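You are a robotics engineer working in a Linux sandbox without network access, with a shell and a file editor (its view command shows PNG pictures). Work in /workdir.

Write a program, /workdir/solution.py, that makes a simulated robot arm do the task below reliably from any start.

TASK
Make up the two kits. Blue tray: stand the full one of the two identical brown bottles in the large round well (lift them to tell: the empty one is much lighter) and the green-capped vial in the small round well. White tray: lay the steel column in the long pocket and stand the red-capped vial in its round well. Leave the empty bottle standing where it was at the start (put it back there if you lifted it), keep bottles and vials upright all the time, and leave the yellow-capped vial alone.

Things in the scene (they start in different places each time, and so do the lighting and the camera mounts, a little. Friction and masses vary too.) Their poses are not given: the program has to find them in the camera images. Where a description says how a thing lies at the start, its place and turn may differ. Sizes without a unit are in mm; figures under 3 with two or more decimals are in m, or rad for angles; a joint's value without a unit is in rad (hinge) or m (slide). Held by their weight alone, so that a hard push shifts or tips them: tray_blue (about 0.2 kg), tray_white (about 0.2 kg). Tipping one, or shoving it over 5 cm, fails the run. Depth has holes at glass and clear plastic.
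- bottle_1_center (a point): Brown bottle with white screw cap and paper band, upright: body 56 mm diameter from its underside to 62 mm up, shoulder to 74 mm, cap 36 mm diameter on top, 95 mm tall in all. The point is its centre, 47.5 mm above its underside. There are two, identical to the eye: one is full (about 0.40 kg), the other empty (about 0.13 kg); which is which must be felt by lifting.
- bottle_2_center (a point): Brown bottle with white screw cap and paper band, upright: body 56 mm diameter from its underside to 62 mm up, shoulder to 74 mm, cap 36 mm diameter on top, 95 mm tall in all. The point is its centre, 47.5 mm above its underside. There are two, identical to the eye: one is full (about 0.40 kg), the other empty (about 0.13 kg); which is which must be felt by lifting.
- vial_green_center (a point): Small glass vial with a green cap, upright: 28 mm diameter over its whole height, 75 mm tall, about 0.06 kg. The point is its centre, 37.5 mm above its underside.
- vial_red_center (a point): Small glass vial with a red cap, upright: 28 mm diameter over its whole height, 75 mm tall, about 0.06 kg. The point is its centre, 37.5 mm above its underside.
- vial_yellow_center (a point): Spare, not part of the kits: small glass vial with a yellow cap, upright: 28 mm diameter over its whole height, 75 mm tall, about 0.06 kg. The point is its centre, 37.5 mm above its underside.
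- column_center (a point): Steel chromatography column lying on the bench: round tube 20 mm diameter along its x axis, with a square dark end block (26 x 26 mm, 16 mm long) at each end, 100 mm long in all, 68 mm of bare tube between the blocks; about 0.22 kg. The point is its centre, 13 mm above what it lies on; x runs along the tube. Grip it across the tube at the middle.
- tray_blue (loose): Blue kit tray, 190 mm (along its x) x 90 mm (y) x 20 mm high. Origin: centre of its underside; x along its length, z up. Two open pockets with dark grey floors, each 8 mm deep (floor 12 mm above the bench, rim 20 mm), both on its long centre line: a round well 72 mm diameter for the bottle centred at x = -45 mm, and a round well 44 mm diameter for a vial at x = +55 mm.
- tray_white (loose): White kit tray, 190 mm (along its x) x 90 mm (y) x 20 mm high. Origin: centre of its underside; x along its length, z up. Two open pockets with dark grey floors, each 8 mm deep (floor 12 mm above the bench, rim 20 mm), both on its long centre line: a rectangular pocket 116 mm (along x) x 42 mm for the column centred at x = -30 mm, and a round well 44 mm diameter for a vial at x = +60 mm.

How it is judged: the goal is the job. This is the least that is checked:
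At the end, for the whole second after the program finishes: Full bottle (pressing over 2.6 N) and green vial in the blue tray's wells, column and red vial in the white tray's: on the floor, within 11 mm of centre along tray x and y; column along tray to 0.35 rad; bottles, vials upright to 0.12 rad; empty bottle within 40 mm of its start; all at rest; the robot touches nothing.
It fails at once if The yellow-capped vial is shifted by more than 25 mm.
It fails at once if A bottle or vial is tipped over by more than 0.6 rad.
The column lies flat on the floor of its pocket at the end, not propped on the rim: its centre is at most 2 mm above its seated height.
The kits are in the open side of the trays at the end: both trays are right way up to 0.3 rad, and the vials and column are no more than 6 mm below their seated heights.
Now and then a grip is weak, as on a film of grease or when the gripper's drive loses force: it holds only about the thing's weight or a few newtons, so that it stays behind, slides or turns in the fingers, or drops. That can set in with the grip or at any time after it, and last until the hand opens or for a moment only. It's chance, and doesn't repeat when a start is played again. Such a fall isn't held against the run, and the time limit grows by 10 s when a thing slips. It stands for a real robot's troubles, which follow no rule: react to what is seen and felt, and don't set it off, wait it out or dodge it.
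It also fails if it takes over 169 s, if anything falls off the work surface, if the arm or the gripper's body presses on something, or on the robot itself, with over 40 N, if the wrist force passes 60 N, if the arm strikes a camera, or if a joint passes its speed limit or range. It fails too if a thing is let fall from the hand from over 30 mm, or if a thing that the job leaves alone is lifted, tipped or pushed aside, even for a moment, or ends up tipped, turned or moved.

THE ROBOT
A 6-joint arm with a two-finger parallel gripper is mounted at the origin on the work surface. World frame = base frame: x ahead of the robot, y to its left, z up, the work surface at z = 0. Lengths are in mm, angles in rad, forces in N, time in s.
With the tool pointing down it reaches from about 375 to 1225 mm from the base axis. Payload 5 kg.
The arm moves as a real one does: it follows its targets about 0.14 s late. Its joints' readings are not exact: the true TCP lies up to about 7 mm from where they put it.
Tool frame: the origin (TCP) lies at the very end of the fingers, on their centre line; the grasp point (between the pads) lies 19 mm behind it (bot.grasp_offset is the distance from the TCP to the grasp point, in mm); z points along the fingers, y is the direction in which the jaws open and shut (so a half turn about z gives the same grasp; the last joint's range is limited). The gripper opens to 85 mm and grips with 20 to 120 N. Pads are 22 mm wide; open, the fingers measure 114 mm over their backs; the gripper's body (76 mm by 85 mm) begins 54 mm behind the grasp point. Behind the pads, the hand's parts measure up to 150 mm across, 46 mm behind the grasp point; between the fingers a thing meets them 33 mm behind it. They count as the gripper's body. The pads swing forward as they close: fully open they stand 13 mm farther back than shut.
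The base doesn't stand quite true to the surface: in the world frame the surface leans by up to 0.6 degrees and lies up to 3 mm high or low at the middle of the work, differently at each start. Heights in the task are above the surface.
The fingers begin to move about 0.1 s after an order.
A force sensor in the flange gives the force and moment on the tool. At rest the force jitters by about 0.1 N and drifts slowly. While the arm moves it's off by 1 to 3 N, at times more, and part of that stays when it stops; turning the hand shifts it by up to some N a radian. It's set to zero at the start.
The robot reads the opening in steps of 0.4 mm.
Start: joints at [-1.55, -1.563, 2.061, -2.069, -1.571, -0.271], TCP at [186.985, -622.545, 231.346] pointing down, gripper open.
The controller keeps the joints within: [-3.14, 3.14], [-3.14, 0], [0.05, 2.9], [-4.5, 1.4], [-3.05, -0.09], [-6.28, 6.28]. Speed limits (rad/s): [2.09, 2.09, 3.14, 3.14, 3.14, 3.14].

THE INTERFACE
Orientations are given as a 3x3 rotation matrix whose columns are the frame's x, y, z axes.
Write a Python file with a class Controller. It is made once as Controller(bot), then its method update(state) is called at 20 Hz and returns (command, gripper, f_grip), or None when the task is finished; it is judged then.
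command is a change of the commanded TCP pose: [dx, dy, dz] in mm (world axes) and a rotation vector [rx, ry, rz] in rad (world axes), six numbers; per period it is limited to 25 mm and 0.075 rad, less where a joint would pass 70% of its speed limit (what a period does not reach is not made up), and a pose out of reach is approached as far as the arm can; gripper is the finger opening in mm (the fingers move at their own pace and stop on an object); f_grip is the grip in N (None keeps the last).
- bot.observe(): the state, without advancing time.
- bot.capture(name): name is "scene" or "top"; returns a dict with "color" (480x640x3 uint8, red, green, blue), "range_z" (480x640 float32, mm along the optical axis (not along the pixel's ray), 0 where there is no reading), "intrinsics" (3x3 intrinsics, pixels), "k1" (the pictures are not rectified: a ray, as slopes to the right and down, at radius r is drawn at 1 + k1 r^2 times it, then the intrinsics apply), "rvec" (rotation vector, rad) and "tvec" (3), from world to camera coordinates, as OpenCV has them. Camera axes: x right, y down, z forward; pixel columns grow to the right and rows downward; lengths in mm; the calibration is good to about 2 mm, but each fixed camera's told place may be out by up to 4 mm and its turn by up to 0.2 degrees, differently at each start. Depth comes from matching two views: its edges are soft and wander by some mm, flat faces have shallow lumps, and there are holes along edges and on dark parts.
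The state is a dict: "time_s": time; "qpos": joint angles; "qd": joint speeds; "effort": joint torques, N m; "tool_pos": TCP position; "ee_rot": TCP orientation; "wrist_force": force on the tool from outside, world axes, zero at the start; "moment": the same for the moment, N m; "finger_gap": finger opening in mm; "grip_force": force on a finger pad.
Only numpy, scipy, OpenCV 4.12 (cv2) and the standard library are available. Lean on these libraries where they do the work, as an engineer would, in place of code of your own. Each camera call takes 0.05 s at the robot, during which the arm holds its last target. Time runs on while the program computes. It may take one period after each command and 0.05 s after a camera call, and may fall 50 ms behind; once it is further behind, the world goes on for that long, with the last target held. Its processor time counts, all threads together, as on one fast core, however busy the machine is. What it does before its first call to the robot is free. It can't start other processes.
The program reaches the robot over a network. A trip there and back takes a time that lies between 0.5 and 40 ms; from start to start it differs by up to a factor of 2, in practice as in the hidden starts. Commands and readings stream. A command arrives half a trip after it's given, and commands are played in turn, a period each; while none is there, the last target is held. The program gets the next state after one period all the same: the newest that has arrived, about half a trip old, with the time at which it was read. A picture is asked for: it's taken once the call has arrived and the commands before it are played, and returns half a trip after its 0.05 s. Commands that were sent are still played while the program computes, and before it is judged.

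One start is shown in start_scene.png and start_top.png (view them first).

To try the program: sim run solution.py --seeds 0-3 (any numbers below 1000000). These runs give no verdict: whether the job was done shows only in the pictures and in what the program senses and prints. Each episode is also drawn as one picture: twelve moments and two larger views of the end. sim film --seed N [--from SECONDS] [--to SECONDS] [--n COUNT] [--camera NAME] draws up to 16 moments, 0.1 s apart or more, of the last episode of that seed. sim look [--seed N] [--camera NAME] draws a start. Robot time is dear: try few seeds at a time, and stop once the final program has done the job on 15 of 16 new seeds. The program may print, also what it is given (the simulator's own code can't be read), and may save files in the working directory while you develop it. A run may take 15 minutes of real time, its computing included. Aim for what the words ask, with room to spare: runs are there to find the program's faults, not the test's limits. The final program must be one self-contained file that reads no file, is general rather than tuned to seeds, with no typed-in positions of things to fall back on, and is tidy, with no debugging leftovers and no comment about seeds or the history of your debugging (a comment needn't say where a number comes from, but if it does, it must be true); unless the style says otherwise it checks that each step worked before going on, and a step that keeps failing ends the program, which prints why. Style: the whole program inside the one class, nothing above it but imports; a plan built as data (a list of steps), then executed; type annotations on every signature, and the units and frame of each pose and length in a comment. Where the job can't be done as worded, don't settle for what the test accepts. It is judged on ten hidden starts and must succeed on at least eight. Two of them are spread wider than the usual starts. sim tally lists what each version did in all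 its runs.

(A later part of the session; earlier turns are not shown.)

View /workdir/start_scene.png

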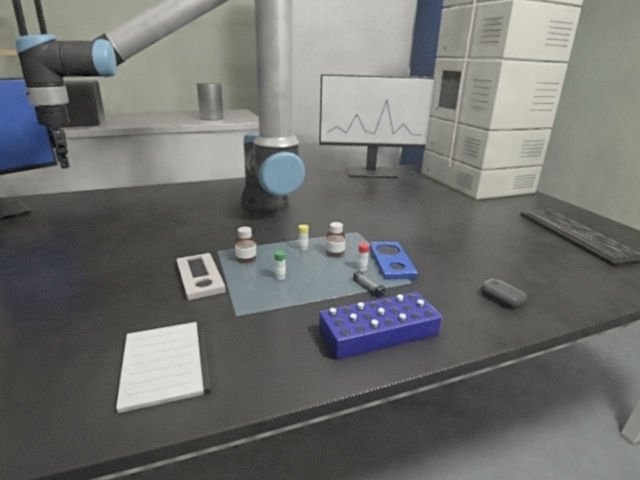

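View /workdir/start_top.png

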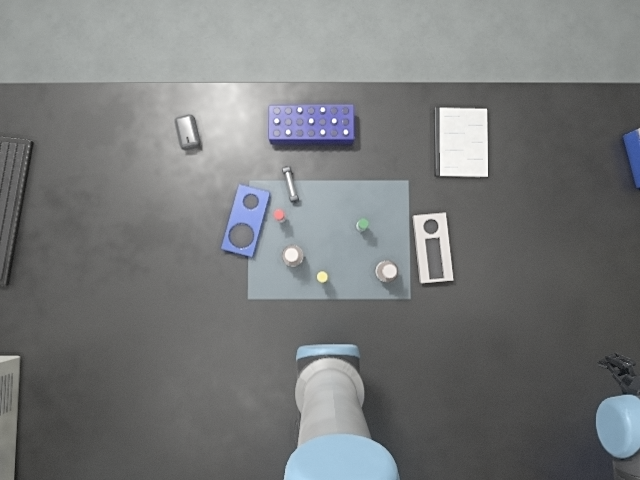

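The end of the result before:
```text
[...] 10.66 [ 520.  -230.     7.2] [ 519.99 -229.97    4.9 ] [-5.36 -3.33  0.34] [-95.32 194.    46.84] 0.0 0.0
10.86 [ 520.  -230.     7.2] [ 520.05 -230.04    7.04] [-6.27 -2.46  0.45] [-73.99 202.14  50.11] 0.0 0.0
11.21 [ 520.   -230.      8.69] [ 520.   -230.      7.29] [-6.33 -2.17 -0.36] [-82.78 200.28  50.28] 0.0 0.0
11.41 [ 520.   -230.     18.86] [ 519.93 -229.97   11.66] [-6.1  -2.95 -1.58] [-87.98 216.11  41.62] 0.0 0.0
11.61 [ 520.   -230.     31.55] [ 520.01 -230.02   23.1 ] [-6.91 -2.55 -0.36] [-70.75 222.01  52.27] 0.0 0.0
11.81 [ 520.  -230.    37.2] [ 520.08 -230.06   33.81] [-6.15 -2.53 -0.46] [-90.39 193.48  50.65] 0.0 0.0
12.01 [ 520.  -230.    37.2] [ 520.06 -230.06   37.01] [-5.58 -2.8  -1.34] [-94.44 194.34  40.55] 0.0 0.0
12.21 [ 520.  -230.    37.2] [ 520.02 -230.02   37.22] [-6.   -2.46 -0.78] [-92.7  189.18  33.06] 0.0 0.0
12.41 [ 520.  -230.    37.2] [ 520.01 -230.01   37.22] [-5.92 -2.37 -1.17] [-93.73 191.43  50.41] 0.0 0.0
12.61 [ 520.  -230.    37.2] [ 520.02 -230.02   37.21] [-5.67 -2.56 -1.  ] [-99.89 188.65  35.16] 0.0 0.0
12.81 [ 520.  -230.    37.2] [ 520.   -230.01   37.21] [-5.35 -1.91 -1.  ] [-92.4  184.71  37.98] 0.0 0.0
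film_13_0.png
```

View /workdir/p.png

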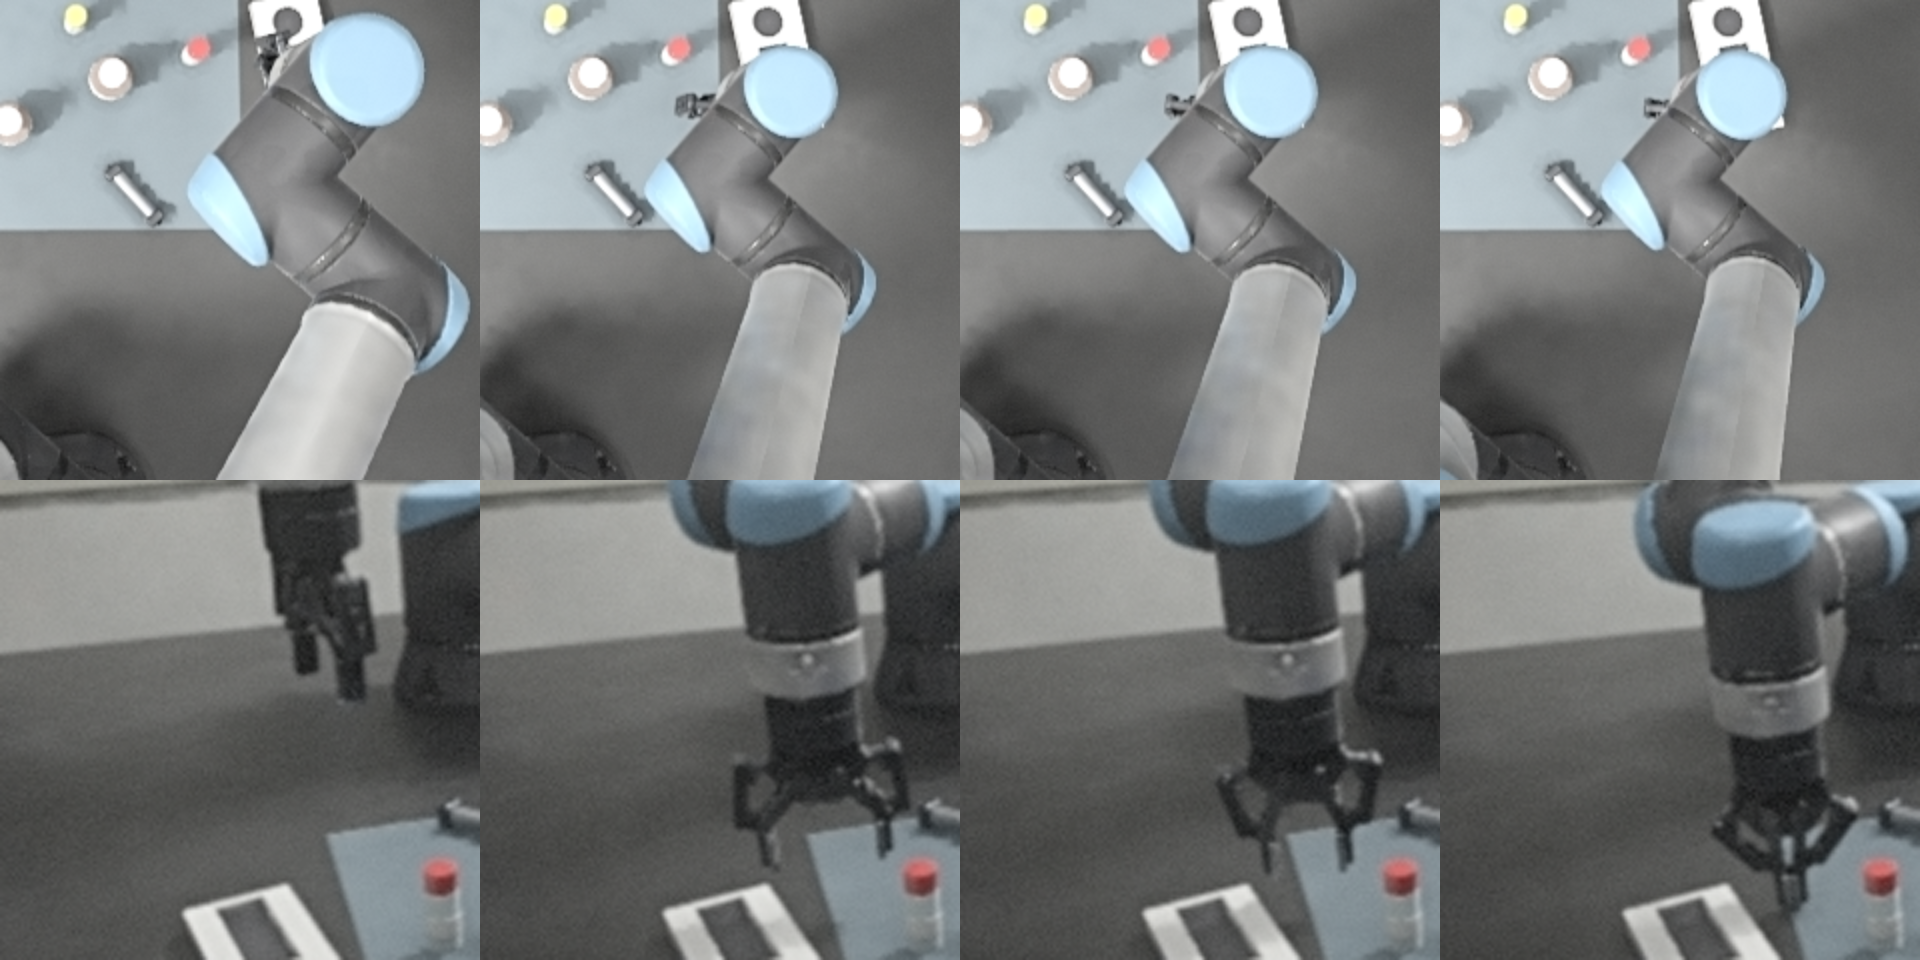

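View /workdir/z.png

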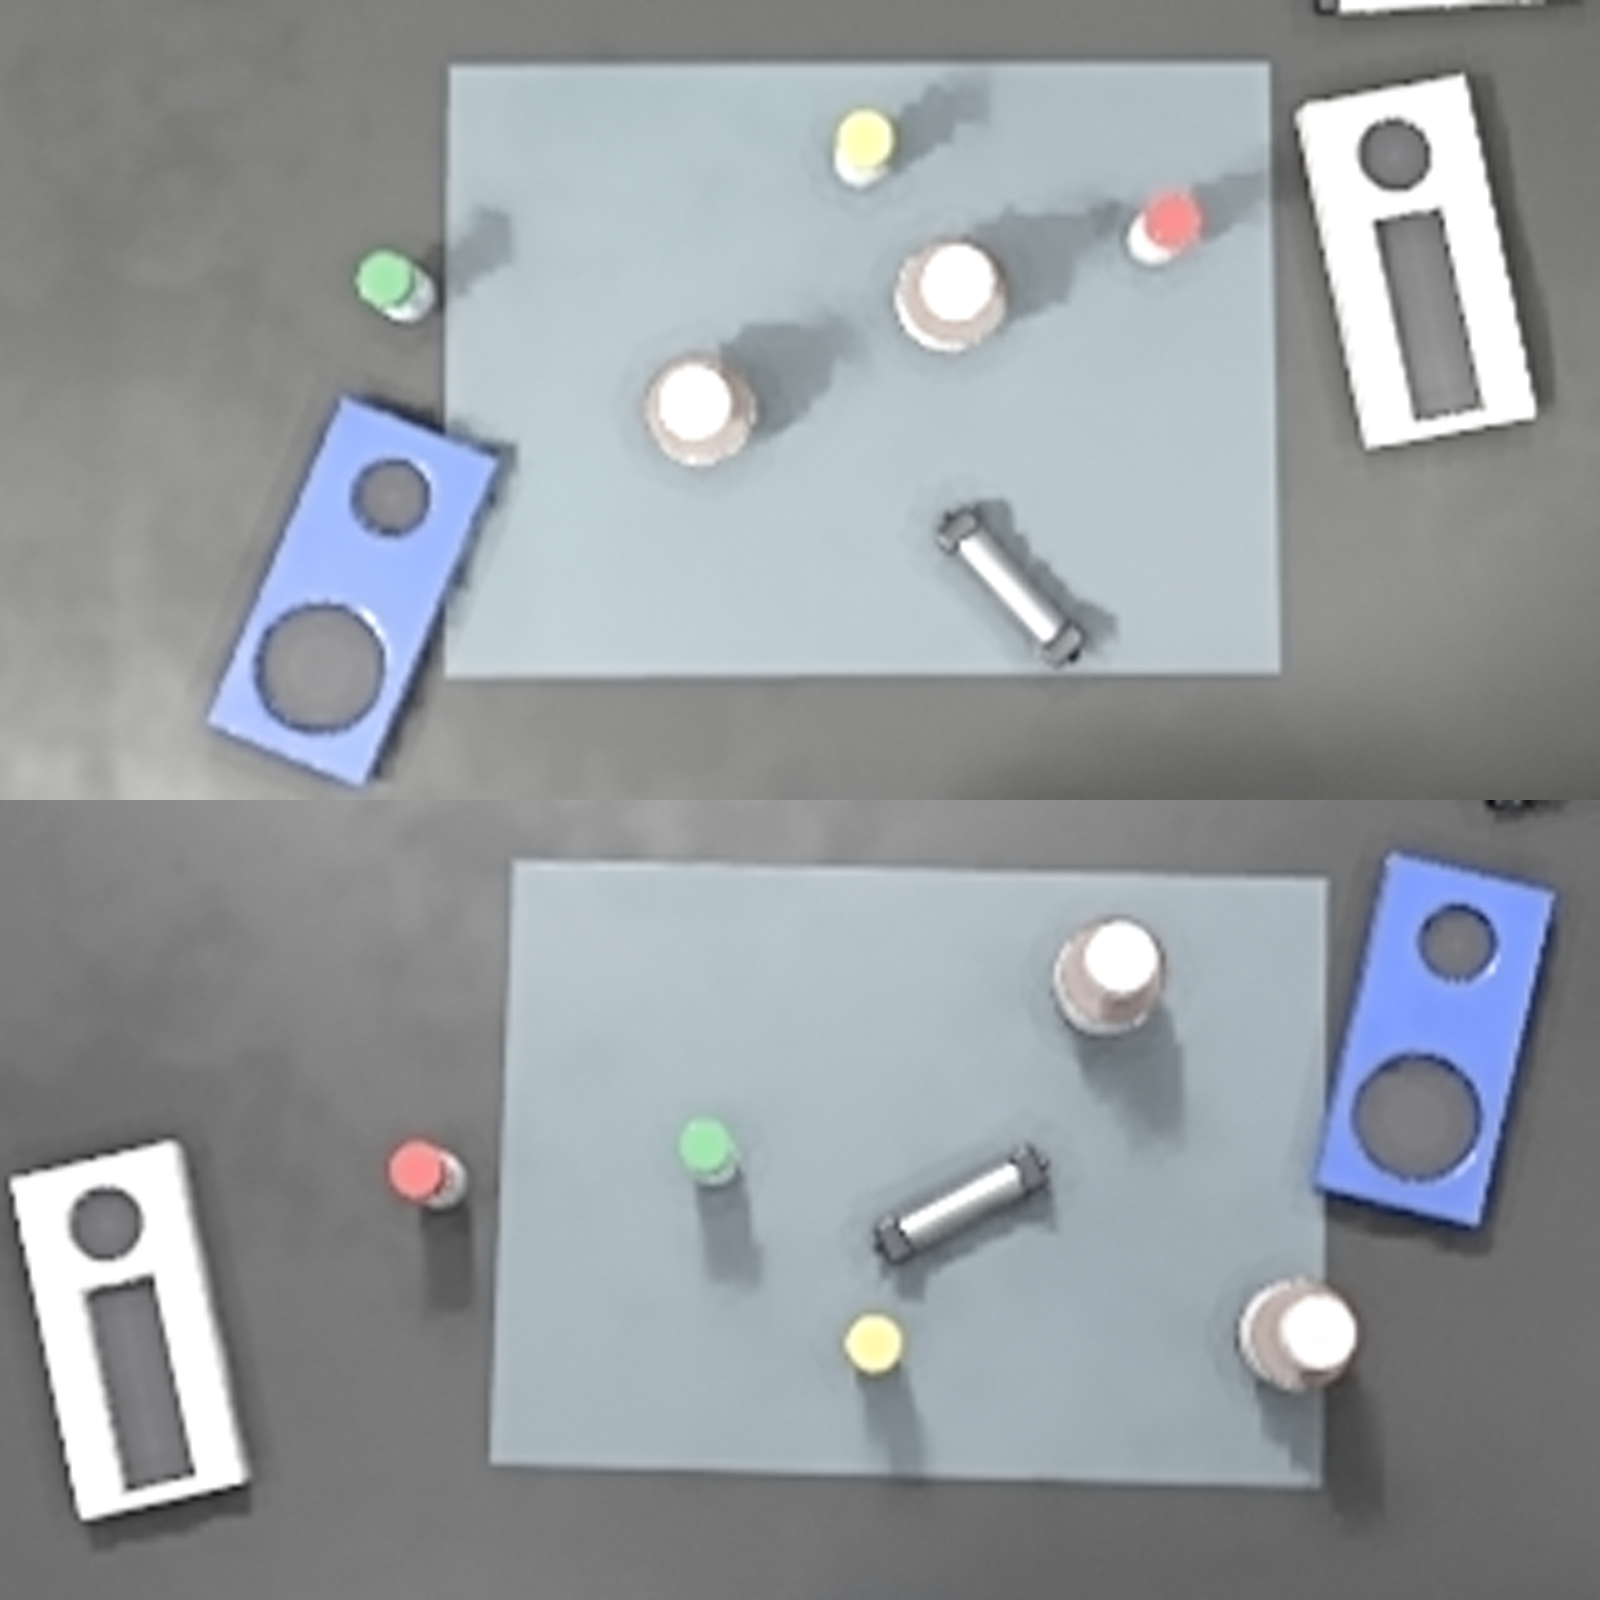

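```bash
cd /workdir; cat > solution.py <<'E'
from collections.abc import Generator, Iterator
from dataclasses import dataclass
from itertools import product

import cv2
import numpy as np
from scipy import ndimage, optimize
from scipy.spatial.transform import Rotation


class Controller:
    """Makes up the two kits by working through PLAN.

    Units: mm, rad, N, s. Frames:
      base   the world frame as the arm's joint readings give it; commands are in it.
      map    the world frame as the top camera gives it; a few mm from base.
      bench  map x and y, with z the height above the work surface.
    A "pose" is (x mm, y mm, z mm of the underside, yaw rad) in the bench frame.
    Motions are generators that yield one TCP command per period.
    """

    @dataclass(frozen=True)
    class Kind:
        height: float  # mm, underside to top
        radius: float  # mm, of the circle round its footprint
        width: float  # mm, where it is gripped
        grip_z: float  # mm, TCP above its underside when gripped
        opening: float  # mm, finger gap to approach and leave it with
        force: float  # N, grip

    @dataclass(frozen=True)
    class Grasp:
        lean: float  # rad, about the jaw axis, from pointing down
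        pick_yaw: float  # rad, heading of tool x, bench frame
        place_yaw: float  # rad, heading of tool x, bench frame

    class StepFailed(Exception):
        """A step did not work; it may be tried again after a new look."""

    PLAN = [
        ("weigh", "bottle_a"),
        ("weigh", "bottle_b"),
        ("tell_bottles",),
        ("transfer", "bottle_full", "blue", "large_well"),
        ("transfer", "vial_green", "blue", "small_well"),
        ("transfer", "vial_red", "white", "small_well"),
        ("transfer", "column", "white", "long_pocket"),
        ("check_kits",),
    ]
    ATTEMPTS = 4

    KINDS = {
        "bottle": Kind(height=95, radius=28, width=36, grip_z=77.5, opening=62, force=40),
        "vial": Kind(height=75, radius=14, width=28, grip_z=55, opening=52, force=25),
        "column": Kind(height=26, radius=52, width=20, grip_z=6.5, opening=40, force=40),
    }
    CAP_HUES = {"vial_red": 0.0, "vial_yellow": 52.0, "vial_green": 135.0}  # degrees
    # Shapes: (centre x, length, width, round?), mm in the thing's own frame.
    TRAY = (0, 190, 90, False)
    POCKETS = {
        "blue": {"large_well": (-45, 72, 72, True), "small_well": (55, 44, 44, True)},
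        "white": {"long_pocket": (-30, 116, 42, False), "small_well": (60, 44, 44, True)},
    }
    TUBE = (0, 68, 20, False)
    BLOCKS = [(-42, 16, 26, False), (42, 16, 26, False)]
    RIM_Z, FLOOR_Z = 20.0, 12.0  # mm, bench frame

    # The pale blue lid on top of the wrist ties the map frame to the base frame.
    LID_OFFSET = np.array([0.0, 0.0, 380.0])  # mm from the TCP, base axes turned by joint 1
    LID_RADIUS = 43.0  # mm

    AREA = np.array([[280.0, -640.0], [1040.0, 640.0]])  # mm, bench frame: corners searched
    CELL = 4.0  # mm, grid pitch over AREA
    PERIOD = 0.05  # s
    MIN_REACH = 390.0  # mm from the base axis
    TRAVEL_Z = 135.0  # mm, bench frame: the empty hand's TCP passes over everything
    HEADROOM = 23.0  # mm under a load, enough for one that has slid to the fingertips
    FAST, CARRY, NEAR, FEEL = 550.0, 110.0, 70.0, 5.0  # mm/s, mean speeds
    TURN_RATE = 0.8  # rad/s, mean
    TOUCH, KNOCK = 3.0, 14.0  # N, sudden changes of wrist force

    def __init__(self, bot: object) -> None:
        axes = [np.arange(low, high, self.CELL) for low, high in self.AREA.T]
        self.grid = np.stack(np.meshgrid(*axes, indexing="ij"), -1)  # mm, bench x and y
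        self.bot = bot
        self.state = bot.observe()
        self.target = np.array(self.state["tool_pos"], float)  # mm, commanded TCP, base frame
        self.rotation = Rotation.from_matrix(self.state["ee_rot"])  # commanded, base frame
        tool_x = self.rotation.apply([1, 0, 0])
        self.angles = np.array([np.arctan2(tool_x[1], tool_x[0]), 0.0])  # rad, yaw and lean
        self.park = self.target.copy()  # mm, base frame: out of the top camera's way
        self.opening, self.force = 62.0, 40.0  # mm, N: orders to the gripper
        self.held: str | None = None
        self.camera: dict = {}  # calibration of the top camera
        self.rays: np.ndarray | None = None  # per pixel, map axes, per mm of depth
        self.plane: np.ndarray | None = None  # map z of the bench = plane . (x, y, 1), mm
        self.sightings: list[tuple[np.ndarray, np.ndarray]] = []  # mm: bench xy, base - map
        self.trays: dict[str, np.ndarray] = {}  # poses
        self.things: dict[str, np.ndarray] = {}  # poses
        self.starts: dict[str, np.ndarray] = {}  # poses at the first look
        self.clutter = np.zeros(self.grid.shape[:2])  # mm, bench z of all else, on the grid
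        self.weights: dict[str, float] = {}  # N
        self.forces: list[np.ndarray] = []  # N, base axes: the last few wrist readings
        self.job = self.execute()

    def update(self, state: dict) -> tuple[np.ndarray, float, float] | None:
        self.state = state
        self.forces = self.forces[-9:] + [np.array(state["wrist_force"])]
        command = next(self.job, None)
        return None if command is None else (command, self.opening, self.force)

    # ---------------------------------------------------------------- the plan's steps

    def execute(self) -> Iterator[np.ndarray]:
        """Run PLAN. A failed step is tried again after freeing the hand and a new look."""
        must_look = True
        for action, *arguments in self.PLAN:
            title = " ".join([action, *arguments])
            for attempt in range(1, self.ATTEMPTS + 1):
                try:
                    if must_look:
                        yield from self.free_hand()
                        yield from self.look()
                    yield from getattr(self, action)(*arguments)
                    must_look = False
                    break
                except self.StepFailed as failure:
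                    print(f"{self.state['time_s']:.1f} s: {title}, attempt {attempt}: {failure}")
                    must_look = True
            else:
                print(f"Stopping: '{title}' failed {self.ATTEMPTS} times.")
                return
        print("Both kits are made up.")

    def weigh(self, name: str) -> Iterator[np.ndarray]:
        """Lift a bottle, feel its weight and stand it back where it was."""
        pose = self.things[name]
        grasp = self.choose_grasp(name, pose)
        yield from self.reach_for(name, grasp)
        unloaded = yield from self.resting_force()
        yield from self.grip(name)
        yield from self.move_by(self.HEADROOM, self.NEAR)
        loaded = yield from self.resting_force()
        yield from self.feel_down(self.grip_point(name, pose, grasp.lean))
        yield from self.release()
        if unloaded - loaded < 0.2:
            raise self.StepFailed("no weight was felt")
        self.weights[name] = unloaded - loaded

    def tell_bottles(self) -> Iterator[np.ndarray]:
        """Rename the bottles full and empty, weighing again if they felt too much alike."""
        least_difference = 1.3  # N, half of what is expected
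        yield from self.look()
        if np.ptp(list(self.weights.values())) < least_difference:
            for name in self.weights:
                yield from self.weigh(name)
        light, heavy = sorted(self.weights, key=self.weights.get)
        print(f"The bottles weigh {self.weights[light]:.1f} N and {self.weights[heavy]:.1f} N.")
        if self.weights[heavy] - self.weights[light] < least_difference:
            raise self.StepFailed("the bottles cannot be told apart")
        for poses in (self.things, self.starts):
            poses["bottle_empty"], poses["bottle_full"] = poses.pop(light), poses.pop(heavy)

    def transfer(self, name: str, tray: str, pocket: str) -> Iterator[np.ndarray]:
        """Put a thing into its pocket and see that it is seated."""
        if self.is_seated(name, tray, pocket):
            return
        seat = self.seat(tray, pocket)
        grasp = self.choose_grasp(name, seat)
        yield from self.reach_for(name, grasp)
        yield from self.grip(name)
        yield from self.carry(seat, grasp.place_yaw)
        early = yield from self.feel_down(self.grip_point(name, seat, grasp.lean))  # mm
        if name == "column":
            yield from self.move_by(1.5, self.NEAR)  # mm: the fingertips open above the rim
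        elif abs(early - (self.RIM_Z - self.FLOOR_Z)) < 3:
            raise self.StepFailed(f"it touched {early:.1f} mm early, as if on the rim")
        yield from self.release()
        yield from self.look()
        if not self.is_seated(name, tray, pocket):
            raise self.StepFailed("it is not seated in its pocket")

    def check_kits(self) -> Iterator[np.ndarray]:
        """Redo any transfer that has come undone, and see that the empty bottle is home."""
        for action, *arguments in self.PLAN:
            if action == "transfer":
                yield from self.transfer(*arguments)
        name = "bottle_empty"
        if np.linalg.norm(self.things[name][:2] - self.starts[name][:2]) > 15:  # mm
            yield from self.reach_for(name, self.choose_grasp(name, self.starts[name]))
            yield from self.grip(name)
            yield from self.free_hand()
            raise self.StepFailed("the empty bottle had to be brought back")

    def free_hand(self) -> Iterator[np.ndarray]:
        """Stand whatever is still in the hand back at its starting place."""
        if self.held:
            name, start = self.held, self.starts[self.held]
            yield from self.carry(start, self.pick_yaw)
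            yield from self.feel_down(self.grip_point(name, start, self.angles[1]))
            yield from self.release()

    def seat(self, tray: str, pocket: str) -> np.ndarray:
        """Pose of a thing seated in the middle of a pocket."""
        x, y, _, yaw = self.trays[tray]
        along = self.POCKETS[tray][pocket][0]
        return np.array([x + along * np.cos(yaw), y + along * np.sin(yaw), self.FLOOR_Z, yaw])

    def is_seated(self, name: str, tray: str, pocket: str) -> bool:
        """Whether the last look showed the thing within the 8 mm of play in its pocket."""
        pose, seat = self.things[name], self.seat(tray, pocket)
        along, across = np.abs(self.to_local(pose[:2], seat))  # mm, tray axes
        if name == "column":
            return max(along, across + 50 * abs(np.sin(pose[3] - seat[3]))) < 8
        return np.hypot(along, across) < 8

    def kind(self, name: str) -> Kind:
        return self.KINDS[name.split("_")[0]]

    # ---------------------------------------------------------------- handling

    def grip_point(self, name: str, pose: np.ndarray, lean: float) -> np.ndarray:
        """TCP (mm, bench frame) that holds the thing at a pose; a leaning pad's corner dips."""
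        return pose[:3] + [0, 0, self.kind(name).grip_z + 8 * abs(np.sin(lean))]

    def reach_for(self, name: str, grasp: Grasp) -> Iterator[np.ndarray]:
        """Bring the open fingers down round a thing."""
        point = self.grip_point(name, self.things[name], grasp.lean)
        above = np.append(point[:2], self.TRAVEL_Z)  # mm, bench frame
        self.opening, self.force = self.kind(name).opening, self.kind(name).force
        self.pick_yaw = grasp.pick_yaw
        yield from self.travel(self.to_base(above), grasp.pick_yaw)
        yield from self.sight_wrist()
        yield from self.follow([self.to_base(above)], self.NEAR, [grasp.pick_yaw, grasp.lean])
        top = self.things[name][2] + self.kind(name).height + 8  # mm, bench frame
        yield from self.follow([self.to_base(np.append(point[:2], top))], self.CARRY)
        yield from self.follow([self.to_base(point)], self.NEAR / 2)

    def grip(self, name: str) -> Iterator[np.ndarray]:
        """Close gently, so as to centre the thing without rocking it, and check the gap."""
        kind = self.kind(name)
        for self.opening in np.arange(kind.opening, kind.width - 4, -3.0):
            yield np.zeros(6)
        self.opening = 0.0
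        yield from self.pause(0.4)
        gap = self.state["finger_gap"]  # mm
        if abs(gap - kind.width) > 3:
            yield from self.release()
            raise self.StepFailed(f"the fingers closed to {gap:.1f} mm, not {kind.width} mm")
        self.held = name

    def release(self) -> Iterator[np.ndarray]:
        """Open gently by 21 mm."""
        self.held = None
        for self.opening in self.state["finger_gap"] + np.arange(0, 22, 3.0):
            yield np.zeros(6)
        yield from self.pause(0.25)

    def carry(self, goal: np.ndarray, yaw: float) -> Iterator[np.ndarray]:
        """Take the load to just above a pose, turning the hand to yaw (rad)."""
        route = [self.to_base(point) for point in self.choose_route(goal)]
        yield from self.pause(self.PERIOD)
        yield from self.follow(route[:1], self.NEAR)
        yield from self.follow(route[1:], self.CARRY, [yaw, self.angles[1]])
        if self.angles[1] == 0:
            yield from self.sight_wrist()
        hover = self.grip_point(self.held, goal, self.angles[1]) + [0, 0, self.HEADROOM]
        yield from self.follow([np.append(self.to_base(hover)[:2], self.target[2])], self.NEAR)
        yield from self.follow([self.to_base(hover)], self.NEAR)

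    def feel_down(self, point: np.ndarray) -> Generator[np.ndarray, None, float]:
        """Lower the load until it touches; return how far (mm) above point (bench frame).

        A load in a weak grip gives way unfelt, so the descent also ends just below point.
        """
        expected = self.to_base(point)[2]  # mm, base frame
        yield from self.pause(0.25)
        while self.target[2] > expected - 4 and self.force_jump()[2] < self.TOUCH:
            yield self.command(self.target - [0, 0, self.FEEL * self.PERIOD], self.angles)
            self.check_load()
        touched = self.state["tool_pos"][2]  # mm, base frame
        yield self.command(np.append(self.target[:2], touched + 0.4), self.angles)
        yield from self.pause(0.15)
        return touched - expected

    def check_load(self) -> None:
        if self.held and self.state["finger_gap"] < self.kind(self.held).width - 6:  # mm
            self.opening, self.held = self.kind(self.held).opening, None
            raise self.StepFailed("it slipped out of the fingers")

    def force_jump(self) -> np.ndarray:
        """Wrist force (N, base axes) less its recent level, which drifts."""
        return self.forces[-1] - np.median(self.forces, axis=0)

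    def resting_force(self) -> Generator[np.ndarray, None, float]:
        """Upward wrist force (N, base frame), averaged once the arm has settled."""
        yield from self.pause(0.8)
        return float(np.mean(self.forces, axis=0)[2])

    # ---------------------------------------------------------------- motion

    @staticmethod
    def tool_rotation(yaw: float, lean: float) -> Rotation:
        """Tool in the base frame: down, x heading yaw (rad), leant about the jaw axis (rad)."""
        return Rotation.from_euler("ZYX", [yaw, lean, np.pi])

    def to_base(self, point: np.ndarray) -> np.ndarray:
        """A point (mm) from the bench frame to the base frame, by the nearby sightings."""
        result = point + [0, 0, self.bench_z(point[:2])]
        if self.sightings:
            places, offsets = map(np.array, zip(*self.sightings))
            nearness = (np.sum((places - point[:2]) ** 2, axis=1) + 40.0**2) ** -2
            result += np.average(offsets, axis=0, weights=nearness)
        return result

    def to_bench(self, point: np.ndarray) -> np.ndarray:
        """A point (mm) from the base frame to the bench frame."""
        return 2 * point - self.to_base(point)

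    def command(self, point: np.ndarray, angles: np.ndarray) -> np.ndarray:
        """The command that takes the target to point (mm, base frame), yaw and lean (rad)."""
        rotation = self.tool_rotation(*angles)
        change = np.append(point - self.target, (rotation * self.rotation.inv()).as_rotvec())
        self.target, self.rotation, self.angles = point, rotation, angles
        return change

    def pause(self, seconds: float) -> Iterator[np.ndarray]:
        for _ in range(round(seconds / self.PERIOD)):
            yield np.zeros(6)
            self.check_load()

    def follow(self, points: list[np.ndarray], speed: float,
               angles: list[float] | None = None) -> Iterator[np.ndarray]:
        """Go smoothly through points (mm, base frame) at speed (mm/s) to yaw and lean (rad)."""
        path = np.vstack([self.target, *points])
        run = np.append(0, np.cumsum(np.linalg.norm(np.diff(path, axis=0), axis=1)))  # mm
        final = self.angles if angles is None else np.array(angles, float)
        turn = final - self.angles
        swing = np.diff(np.arctan2(path[[0, -1], 1], path[[0, -1], 0]))[0]  # rad, round the base
        seconds = max(run[-1] / speed, np.sqrt(run[-1] / 200), self.PERIOD,
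                      max(np.linalg.norm(turn), abs(swing)) / self.TURN_RATE)
        phases = np.linspace(0, np.pi, int(np.ceil(seconds / self.PERIOD)) + 1)[1:]
        trail = [(self.target, self.angles)]
        for share in (1 - np.cos(phases)) / 2:
            point = np.array([np.interp(share * run[-1], run, axis) for axis in path.T])
            yield self.command(point, final - (1 - share) * turn)
            self.check_load()
            if self.is_knock(point - trail[-1][0]):
                for earlier in trail[::-2][:4]:
                    yield self.command(*earlier)
                raise self.StepFailed("the hand met something on its way")
            trail.append((self.target, self.angles))

    def is_knock(self, step: np.ndarray) -> bool:
        """Whether a sudden force opposes a step of the TCP (mm, base axes)."""
        return self.force_jump() @ step < -self.KNOCK * np.linalg.norm(step)

    def move_by(self, rise: float, speed: float) -> Iterator[np.ndarray]:
        """Go straight up by rise (mm) at speed (mm/s)."""
        yield from self.follow([self.target + [0, 0, rise]], speed)

    def travel(self, point: np.ndarray, yaw: float) -> Iterator[np.ndarray]:
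        """Take the empty hand up, then round the base to point (mm, base frame) and yaw (rad)."""
        if self.target[2] < self.TRAVEL_Z:
            yield from self.move_by(self.TRAVEL_Z - self.target[2], self.CARRY)
        ends = np.array([self.target, point])
        polar = np.c_[np.hypot(*ends.T[:2]), np.arctan2(ends[:, 1], ends[:, 0]), ends[:, 2]]
        reach, bearing, z = np.linspace(*polar, 30).T
        arc = np.c_[reach * np.cos(bearing), reach * np.sin(bearing), z]
        yield from self.follow(list(arc[1:]), self.FAST, [yaw, 0.0])

    # ---------------------------------------------------------------- clearance

    def obstacles(self, without: str) -> np.ndarray:
        """Bench z (mm), on the grid, of the top of everything but one thing."""
        tops = np.maximum(self.clutter, self.support_z(self.grid))
        for name, pose in self.things.items():
            if name == without:
                continue
            kind, local = self.kind(name), self.to_local(self.grid, pose)
            if name == "column":
                parts = [(shape, kind.height) for shape in [self.TUBE, *self.BLOCKS]]
            else:
                parts = [((0, kind.width, kind.width, True), kind.height),
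                         ((0, 2 * kind.radius, 2 * kind.radius, True), 74)]  # mm, the shoulder
            for shape, height in parts:
                tops = np.maximum(tops, self.inside(local, shape, 2) * (pose[2] + height))
        return tops

    def clearance(self, tops: np.ndarray, point: np.ndarray, rotation: Rotation,
                  opening: float) -> float:
        """Distance (mm) to the obstacles from the hand with its TCP at point (mm, bench frame)."""
        near = (tops > self.RIM_Z) & (np.abs(self.grid - point[:2]).max(-1) < 170)
        points = np.vstack([np.c_[self.grid[near], tops[near] * share] for share in (1, 0.75, 0.5)])
        x, y, z = rotation.inv().apply(points - point).T[..., None]  # mm, tool frame
        jaw = opening / 2
        # The hand as boxes (mm, tool frame): where each begins behind the TCP, half x, half y.
        behind, half_x, half_y = np.transpose([
            (0, 11, jaw + 11), (18, 14, jaw + 18), (30, 20, jaw + 28), (42, 20, jaw + 40),
            (54, 20, 75), (70, 38, 43), (140, 52, 52)])
        outside = np.maximum([np.abs(x) - half_x, np.abs(y) - half_y, z + behind], 0)
        return float(np.linalg.norm(outside, axis=0).min(initial=np.inf))

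    def choose_grasp(self, name: str, goal: np.ndarray) -> Grasp:
        """The grasp with room for the hand here and at the goal pose, and little turning."""
        pose, tops, opening = self.things[name], self.obstacles(name), self.kind(name).opening
        ample, least = 16.0, 2.0  # mm of clearance
        options = []
        for lean in (0.0, 0.25, -0.25, 0.5, -0.5, 0.7, -0.7) if name == "column" else (0.0,):
            ends = []
            for end in (pose, goal):
                if name == "column":
                    yaws = end[3] % np.pi + np.pi * np.arange(-2, 2)
                    yaws = yaws[np.abs(yaws) < 3.7]
                else:
                    yaws = np.pi / 12 * np.arange(-10, 11)
                point = self.grip_point(name, end, lean)
                ends.append([(yaw, self.clearance(tops, point, self.tool_rotation(yaw, lean), opening))
                             for yaw in yaws])
            for (pick, pick_room), (place, place_room) in product(*ends):
                room = min(pick_room, place_room, ample)
                effort = abs(place - pick) + 0.3 * abs(pick - self.angles[0]) + 10 * abs(lean)
                spare = 0.3 * (min(pick_room, ample) + min(place_room, ample))
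                if room >= least:
                    options.append((room + spare - effort, lean, pick, place))
        if not options:
            raise self.StepFailed("there is no room for the hand")
        return self.Grasp(*max(options)[1:])

    def choose_route(self, goal: np.ndarray) -> np.ndarray:
        """TCP points (mm, bench frame) to above a pose: low, round things rather than over."""
        kind, tops = self.kind(self.held), self.obstacles(self.held).astype(np.float32)
        lean = abs(self.angles[1])
        # Discs that cover load and hand: radius (mm), TCP height needed over an obstacle (mm).
        discs = [(kind.radius + 12, kind.grip_z + self.HEADROOM), (kind.width / 2 + 28, 10),
                 (68 + 50 * lean, -20 + 30 * lean), (86 + 90 * lean, -44 + 40 * lean)]
        floor = np.zeros_like(tops)  # mm, bench frame: the lowest safe TCP
        for radius, above in discs:
            size = 2 * round(radius / self.CELL) + 1
            disc = cv2.getStructuringElement(cv2.MORPH_ELLIPSE, (size, size))
            floor = np.maximum(floor, cv2.dilate(tops, disc) + above)
        start = self.to_bench(self.target)
        chord = goal[:2] - start[:2]
        side = np.array([-chord[1], chord[0]]) / max(np.linalg.norm(chord), 1.0)
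        t = np.linspace(0, 1, 120)[:, None]
        routes, costs = [], []
        for first, second in product(np.linspace(-300, 300, 11), repeat=2):  # mm, Bezier bulges
            xy = start[:2] + t * chord + 3 * t * (1 - t) * ((1 - t) * first + t * second) * side
            run = np.append(0, np.cumsum(np.linalg.norm(np.diff(xy, axis=0), axis=1)))
            z = ndimage.map_coordinates(floor, ((xy - self.AREA[0]) / self.CELL).T, order=0, cval=400)
            z = np.max(z - 1.5 * np.abs(run - run[:, None]), axis=1)  # ramps in place of steps
            too_close = np.maximum(self.MIN_REACH - np.linalg.norm(xy, axis=1), 0).max()
            routes.append(np.c_[xy, z])
            costs.append(run[-1] * (z.mean() - kind.grip_z) / self.HEADROOM + 3 * z.max() + 100 * too_close)
        return routes[np.argmin(costs)]

    # ---------------------------------------------------------------- geometry

    def bench_z(self, xy: np.ndarray) -> np.ndarray:
        """Map z (mm) of the work surface at map x, y (mm)."""
        return xy @ self.plane[:2] + self.plane[2]

    @staticmethod
    def spin(yaw: float) -> np.ndarray:
        """The plane rotation by yaw (rad)."""
        return np.array([[np.cos(yaw), -np.sin(yaw)], [np.sin(yaw), np.cos(yaw)]])

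    def to_local(self, xy: np.ndarray, pose: np.ndarray) -> np.ndarray:
        """Points (mm) from the bench frame to the frame of a thing at a pose."""
        return (xy - pose[:2]) @ self.spin(pose[3])

    @staticmethod
    def inside(local: np.ndarray, shape: tuple, margin: float = 0.0) -> np.ndarray:
        """Which points (mm, the thing's frame) lie in a shape grown by margin (mm)."""
        centre, length, width, is_round = shape
        x, y = np.abs(local[..., 0] - centre), np.abs(local[..., 1])
        if is_round:
            return np.hypot(x, y) < length / 2 + margin
        return (x < length / 2 + margin) & (y < width / 2 + margin)

    def support_z(self, xy: np.ndarray, margin: float = 0.0) -> np.ndarray:
        """Bench z (mm) of bench, tray top or pocket floor at xy (mm); rims grow by margin (mm)."""
        z = np.zeros(xy.shape[:-1])
        for tray, pose in self.trays.items():
            local = self.to_local(xy, pose)
            z = np.where(self.inside(local, self.TRAY, margin), self.RIM_Z, z)
            for pocket in self.POCKETS[tray].values():
                z = np.where(self.inside(local, pocket, -margin), self.FLOOR_Z, z)
        return z

    @staticmethod
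    def outline(shape: tuple, z: float) -> np.ndarray:
        """Rows (x, y, z, normal x, normal y) round a shape's edge, mm in the thing's frame."""
        centre, length, width, is_round = shape
        if is_round:
            return np.array([(centre + length / 2 * np.cos(a), length / 2 * np.sin(a), z, np.cos(a), np.sin(a))
                             for a in np.linspace(0, 2 * np.pi, 48, endpoint=False)])
        along = np.linspace(2 - length / 2, length / 2 - 2, length // 4)
        across = np.linspace(2 - width / 2, width / 2 - 2, width // 4)
        return np.array([(centre + x, s * width / 2, z, 0, s) for s in (-1, 1) for x in along]
                        + [(centre + s * length / 2, y, z, s, 0) for s in (-1, 1) for y in across])

    # ---------------------------------------------------------------- vision

    def photograph(self, count: int) -> tuple[np.ndarray, np.ndarray]:
        """Mean of top pictures: colour, and each pixel's point (mm, map frame; NaN in holes)."""
        shots = [self.bot.capture("top") for _ in range(count)]
        self.camera = {key: np.array(shots[0][key], float) for key in ("rvec", "tvec", "intrinsics")}
        self.camera["distortion"] = np.array([shots[0]["k1"], 0, 0, 0])
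        to_camera = cv2.Rodrigues(self.camera["rvec"])[0]
        depths = np.array([shot["range_z"] for shot in shots])
        if self.rays is None:
            rows, columns = np.indices(depths.shape[1:], float)
            slopes = cv2.undistortPoints(np.dstack([columns, rows]).reshape(-1, 1, 2),
                                         self.camera["intrinsics"], self.camera["distortion"])
            self.rays = np.dstack([slopes.reshape(*rows.shape, 2), np.ones(rows.shape)]) @ to_camera
        readings = np.count_nonzero(depths, axis=0)
        depth = depths.sum(0) / np.where(readings, readings, np.nan)
        colour = np.mean([shot["color"] for shot in shots], axis=0, dtype=np.float32)
        return colour, self.rays * depth[..., None] - self.camera["tvec"] @ to_camera

    def sample(self, image: np.ndarray, points: np.ndarray) -> np.ndarray:
        """A top picture's values where it shows a 2D array of points (mm, bench frame)."""
        flat = points.reshape(-1, 3)
        pixels, _ = cv2.projectPoints(np.c_[flat[:, :2], flat[:, 2] + self.bench_z(flat[:, :2])],
                                      *self.camera.values())
        pixels = pixels.reshape(*points.shape[:2], 2).astype(np.float32)
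        return cv2.remap(image, pixels, None, cv2.INTER_LINEAR)

    def fit_edges(self, colour: np.ndarray, pose: np.ndarray, edges: np.ndarray) -> np.ndarray:
        """Refine a pose so that the outline rows in edges lie on the picture's colour steps."""
        sides = edges[:, :2] + 1.6 * np.array([edges[:, 3:], -edges[:, 3:]])  # mm, thing's frame
        z = np.broadcast_to(pose[2] + edges[:, 2], sides.shape[:2])
        to_pose = np.array([[1, 0, 0, 0], [0, 1, 0, 0], [0, 0, 0, 1 / 60]])  # yaw as mm at 60 mm

        def dullness(change: np.ndarray) -> float:
            trial = pose + change @ to_pose
            outer, inner = self.sample(colour, np.dstack([sides @ self.spin(trial[3]).T + trial[:2], z]))
            return -float(np.sqrt(np.linalg.norm(outer - inner, axis=1) + 10).mean())

        start = min((np.array([*step, 0.0]) for step in product((-3, -1.5, 0, 1.5, 3), repeat=2)), key=dullness)
        best = optimize.minimize(dullness, start, method="Nelder-Mead", options={
            "initial_simplex": start + np.vstack([np.zeros(3), np.eye(3)]), "xatol": 0.05, "maxfev": 120})
        return pose + best.x @ to_pose

    def match(self, name: str, feature: np.ndarray, solids: list[tuple], holes: list[tuple]) -> np.ndarray:
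        """Rough pose of the shape, solids less holes, that best matches a picture on the grid."""
        cells = int(max(np.hypot(abs(x) + length / 2, width / 2) for x, length, width, _ in solids) / self.CELL) + 3
        offsets = np.moveaxis(np.mgrid[-cells:cells + 1, -cells:cells + 1], 0, -1) * self.CELL  # mm
        best, pose = 0.5, None  # the least correlation that counts as found
        for yaw in np.linspace(-np.pi, np.pi, 90, endpoint=False):
            local = offsets @ self.spin(yaw)
            template = sum(self.inside(local, s) for s in solids) - sum(self.inside(local, s) for s in holes)
            scores = cv2.matchTemplate(feature.astype(np.float32), template.astype(np.float32), cv2.TM_CCOEFF_NORMED)
            _, score, _, (column, row) = cv2.minMaxLoc(scores)
            if score > best:
                best, pose = score, np.append(self.grid[row + cells, column + cells], [0, yaw])
        if pose is None:
            raise self.StepFailed(f"the {name} is not to be seen")
        return pose

    def look(self) -> Iterator[np.ndarray]:
        """Move out of the top camera's way and find everything."""
        if np.linalg.norm(self.target - self.park) > 1:
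            yield from self.travel(self.park, np.clip(self.angles[0], -1.6, 0.8))
            yield from self.pause(0.1)
        self.survey(*self.photograph(3))

    def survey(self, colour: np.ndarray, cloud: np.ndarray) -> None:
        """Update trays, things and clutter from a top picture and its points (mm, map frame)."""
        xy = cloud[..., :2]
        in_area = np.all((xy > self.AREA[0]) & (xy < self.AREA[1] - self.CELL), axis=-1)
        if self.plane is None:
            low = cloud[in_area & (np.abs(cloud[..., 2]) < 20)][::11]
            design = np.c_[low[:, :2], np.ones(len(low))]

            def misfit(plane: np.ndarray) -> np.ndarray:
                return design @ plane - low[:, 2]

            self.plane = optimize.least_squares(misfit, np.zeros(3), loss="cauchy", f_scale=2.5, x_scale="jac").x
        height = np.where(in_area, cloud[..., 2] - self.bench_z(xy), 0).astype(np.float32)  # mm, bench frame
        rim_level = np.dstack([self.grid, np.full(self.grid.shape[:2], self.RIM_Z)])
        plan_view = self.sample(np.dstack([colour, height]), rim_level)
        self.trays = {tray: self.find_tray(tray, colour, plan_view) for tray in self.POCKETS}
        self.things = self.find_uprights(colour, xy, height) | {"column": self.find_column(colour, plan_view)}
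        self.starts = self.starts or dict(self.things)
        points, tops = xy[height > 30], height[height > 30]
        for name, pose in self.things.items():
            tops[np.linalg.norm(points - pose[:2], axis=1) < self.kind(name).radius + 14] = 0
        self.clutter[:] = 0
        np.maximum.at(self.clutter, tuple(np.rint((points - self.AREA[0]) / self.CELL).astype(int).T), tops)

    def find_tray(self, tray: str, colour: np.ndarray, plan_view: np.ndarray) -> np.ndarray:
        """A tray's pose. plan_view holds red, green, blue and bench z (mm) on the grid."""
        red, green, blue, height = np.moveaxis(plan_view, -1, 0)
        is_blue = blue > 1.25 * np.maximum(red, 30)
        wanted = (height > 12) & (height < 32) & (is_blue if tray == "blue" else ~is_blue)
        pockets = list(self.POCKETS[tray].values())
        pose = self.match(f"{tray} tray", blue * wanted + 0.05 * green, [self.TRAY], pockets)
        edges = np.vstack([self.outline(shape, self.RIM_Z - 1) for shape in [self.TRAY, *pockets]])
        return self.fit_edges(colour, pose, edges)

    def find_column(self, colour: np.ndarray, plan_view: np.ndarray) -> np.ndarray:
        """The column's pose, on the bench or on a tray."""
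        height = plan_view[..., 3]
        proud = np.clip(height - self.support_z(self.grid, 3), -3, 26)  # mm above its support
        proud[ndimage.binary_dilation(height > 52, iterations=3)] *= 0.1
        pose = self.match("column", proud + 0.01 * plan_view[..., 1], [self.TUBE, *self.BLOCKS], [])
        pose[2] = self.support_z(pose[:2])
        pose = self.fit_edges(colour, pose, np.vstack([self.outline(block, 24) for block in self.BLOCKS]))
        corners = np.array(list(product((-48, 48), (-11, 11))))  # mm, the column's frame
        pose[2] = self.support_z(corners @ self.spin(pose[3]).T + pose[:2]).reshape(2, 2).max(1).mean()
        return pose

    def find_uprights(self, colour: np.ndarray, xy: np.ndarray, height: np.ndarray) -> dict[str, np.ndarray]:
        """Poses of vials and bottles by their caps; xy and height per pixel (mm, bench frame)."""
        found, bottles = {}, []
        labels, _ = ndimage.label(ndimage.binary_opening(height > 58, np.ones((3, 3))))
        for label, box in enumerate(ndimage.find_objects(labels), 1):
            blob = labels[box] == label
            top = np.percentile(height[box][blob], 85)
            cap = blob & (height[box] > top - 10)
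            centre, radius = cv2.minEnclosingCircle(xy[box][cap].astype(np.float32))
            if not (6 < radius < 27 and top < 125):
                continue
            hue, saturation, _ = cv2.cvtColor(np.median(colour[box][cap], axis=0)[None, None], cv2.COLOR_RGB2HSV)[0, 0]
            misses = {vial: abs((hue - own + 180) % 360 - 180) for vial, own in self.CAP_HUES.items()}
            base = float(self.support_z(np.array(centre)))
            name = "bottle" if top - base > 84 and saturation < 0.25 else min(misses, key=misses.get)
            kind = self.kind(name)
            rim = self.outline((0, kind.width, kind.width, True), kind.height - 2)
            pose = self.fit_edges(colour, np.array([*xy[box][cap].mean(0), base, 0]), rim)
            if name == "bottle":
                bottles.append(pose)
            elif saturation > 0.1 and misses[name] < 30:
                found[name] = pose
        missing = [vial for vial in self.CAP_HUES if vial not in found]
        if missing or len(bottles) != 2:
            raise self.StepFailed(f"not seen standing: {missing}; bottles seen standing: {len(bottles)}")
        known = {name: pose for name, pose in self.things.items() if name.startswith("bottle")}
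        if known:
            # Only one bottle is moved between looks, so the closest pair is the same bottle.
            apart = np.linalg.norm(np.array(list(known.values()))[:, None, :2] - np.array(bottles)[:, :2], axis=-1)
            if apart.min() < apart.diagonal().min():
                bottles.reverse()
        return found | dict(zip(known or ("bottle_a", "bottle_b"), bottles))

    def sight_wrist(self) -> Iterator[np.ndarray]:
        """With the tool pointing down, measure base less map (mm) here from the wrist's lid."""
        yield from self.pause(0.3)
        colour, cloud = self.photograph(2)
        yield from self.pause(self.PERIOD)
        lid = self.state["tool_pos"] + Rotation.from_euler("z", self.state["qpos"][0]).apply(self.LID_OFFSET)
        offset = lid - self.find_lid(colour, cloud, lid)
        if np.linalg.norm(offset) > 20:
            raise self.StepFailed("the wrist is not seen where the arm reports it")
        self.sightings.append((self.target[:2] - offset[:2], offset))

    def find_lid(self, colour: np.ndarray, cloud: np.ndarray, expected: np.ndarray) -> np.ndarray:
        """Centre of the top of the wrist's lid (mm, map frame), near expected (mm)."""
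        level = (np.abs(cloud[..., 2] - expected[2]) < 25) & (colour[..., 2] > 1.08 * colour[..., 0])
        points = cloud[level]
        points = points[np.linalg.norm(points[:, :2] - expected[:2], axis=1) < self.LID_RADIUS + 18]
        if len(points) < 300:
            raise self.StepFailed("the wrist is not to be seen")
        centre = points[:, :2].mean(0)
        pose = np.array([*centre, np.median(points[:, 2]) - self.bench_z(centre), 0])
        rim = self.outline((0, 2 * self.LID_RADIUS, 2 * self.LID_RADIUS, True), -8)
        centre = self.fit_edges(colour, pose, rim)[:2]
        middle = points[np.linalg.norm(points[:, :2] - centre, axis=1) < 0.7 * self.LID_RADIUS]
        return np.append(centre, middle[:, 2].mean())
E
cat > off.py <<'E'
import pickle,cv2,numpy as np,time,sys
from solution import Controller
np.set_printoptions(precision=1,suppress=True,linewidth=200)
class Bot:
    def __init__(s,st,shots): s.st=st;s.shots=shots;s.i=0
    def observe(s): return s.st
    def capture(s,n): s.i+=1; return s.shots[(s.i-1)%len(s.shots)]
def tile(c,col,pose,z,edges,half,n=160):
    g=np.linspace(-half,half,n);X=np.stack(np.meshgrid(g,g,indexing='ij'),-1)
    im=np.clip(c.sample(col,np.dstack([X+pose[:2],np.full((n,n),pose[2]+z)])),0,255).astype('u1')
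    for p in edges[:,:2]@c.spin(pose[3]).T:
        i,j=np.rint((p+half)/(2*half)*(n-1)).astype(int)
        if 0<=i<n and 0<=j<n: im[i,j]=(255,0,255)
    return im
def row(c,col):
    r=[]
    for t,p in c.trays.items(): r.append(tile(c,col,p,19,np.vstack([c.outline(s,0) for s in[c.TRAY,*c.POCKETS[t].values()]]),110))
    for n in sorted(c.things):
        k=c.kind(n);p=c.things[n]
        r.append(tile(c,col,p,24,np.vstack([c.outline(s,0) for s in c.BLOCKS]),62) if n=='column' else tile(c,col,p,k.height-2,c.outline((0,k.width,k.width,True),0),35))
    return np.hstack(r)
if __name__=='__main__':
  R=[]
  for i in range(12):
    d=pickle.load(open(f'data/s{i}.pkl','rb'));c=Controller(Bot(d['st'],d['top']))
    t=time.process_time();col,cl=c.photograph(3);c.survey(col,cl);t1=time.process_time()-t
    a=dict(c.things,**c.trays);R.append(row(c,col));c.survey(*c.photograph(3));b=dict(c.things,**c.trays)
    t=time.process_time();g=c.choose_grasp('column',c.seat('white','long_pocket'));g2=c.choose_grasp('vial_red',c.seat('white','small_well'));t2=time.process_time()-t
    print(i,'%.2f %.2f'%(t1,t2),np.array([np.linalg.norm(a[k][:2]-b[k][:2]) for k in a]),np.array([g.lean,g.pick_yaw,g.place_yaw]),np.array([np.hypot(*p[:2]) for p in a.values()]).min())
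  cv2.imwrite('o.png',np.vstack(R)[...,::-1])
  log,pics=pickle.load(open('data/probe.pkl','rb'))
  for k,(st,top,sc) in pics.items():
    c=Controller(Bot(st,top));col,cl=c.photograph(1);m=(np.linalg.norm(cl[...,:2]-st['tool_pos'][:2],axis=-1)<60)&(col[...,2]>1.15*col[...,0])&(cl[...,2]>250)
    P=cl[m]-st['tool_pos'];print(k,P.mean(0),np.percentile(P[:,2],[2,25,50,75,98]),cv2.minEnclosingCircle(P[:,:2].astype('f4')),st['qpos'][0])
    r=np.linalg.norm(P[:,:2]-P[:,:2].mean(0),axis=1);print([round(P[(r>a)&(r<a+4),2].mean(),1) for a in range(0,44,4)],np.linalg.lstsq(np.c_[P[r<30,:2]@c.spin(st['qpos'][0]),np.ones((r<30).sum())],P[r<30,2],rcond=None)[0]*100)
E
python3 off.py
```

View /workdir/o.png

```text
0 0.47 0.26 [0.1 0.3 2.7 0.2 0.1 1.7 0.  0. ] [ 0.  -2.4 -3. ] 422.64229732049915
1 0.43 0.27 [0.2 0.1 0.2 0.1 0.1 0.1 0.  0. ] [ 0.2 -2.1 -3.2] 472.36145763411696
2 0.40 0.26 [5.4 0.2 0.1 0.1 0.1 0.  0.1 0. ] [-0.2 -1.  -0.4] 453.29146855466075
3 0.41 0.25 [0.2 0.1 0.1 0.  0.2 0.2 0.  0. ] [ 0.  -2.4 -3.4] 415.15607812310174
4 0.40 0.25 [0.2 0.1 0.1 0.1 0.1 0.1 0.  0. ] [-0.7 -0.8 -0.3] 414.720737178369
5 0.36 0.22 [0.1 0.1 0.1 0.2 0.1 0.3 0.1 0.1] [ 0.  -1.5 -0.4] 496.41341882112084
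6 0.40 0.25 [0.1 0.2 1.6 0.2 0.1 0.1 0.1 0. ] [-0.7 -2.5 -3.3] 420.51791404629654
7 0.37 0.23 [0.  0.3 0.1 0.1 0.1 0.1 0.1 0. ] [ 0.  -1.1  0.3] 435.1606173769833
8 0.38 0.26 [0.1 0.1 7.2 0.1 0.1 0.1 0.1 0. ] [ 0.5 -2.6 -3.2] 425.47107398467875
9 0.39 0.26 [0.1 0.2 0.  0.2 0.1 0.2 0.  0.1] [ 0.  -2.3 -2.8] 482.3438735806917
10 0.39 0.24 [0.1 0.  0.1 0.1 0.1 0.1 0.  0. ] [ 0.  -1.3  0.3] 434.7388470844604
Traceback (most recent call last):
  File "/workdir/off.py", line 28, in <module>
    t=time.process_time();g=c.choose_grasp('column',c.seat('white','long_pocket'));g2=c.choose_grasp('vial_red',c.seat('white','small_well'));t2=time.process_time()-t
                            ~~~~~~~~~~~~~~^^^^^^^^^^^^^^^^^^^^^^^^^^^^^^^^^^^^^^^^
  File "/workdir/solution.py", line 427, in choose_grasp
    raise self.StepFailed("there is no room for the hand")
solution.Controller.StepFailed: there is no room for the hand
```

```text
The path /workdir/o.png does not exist. Please provide a valid path.
```

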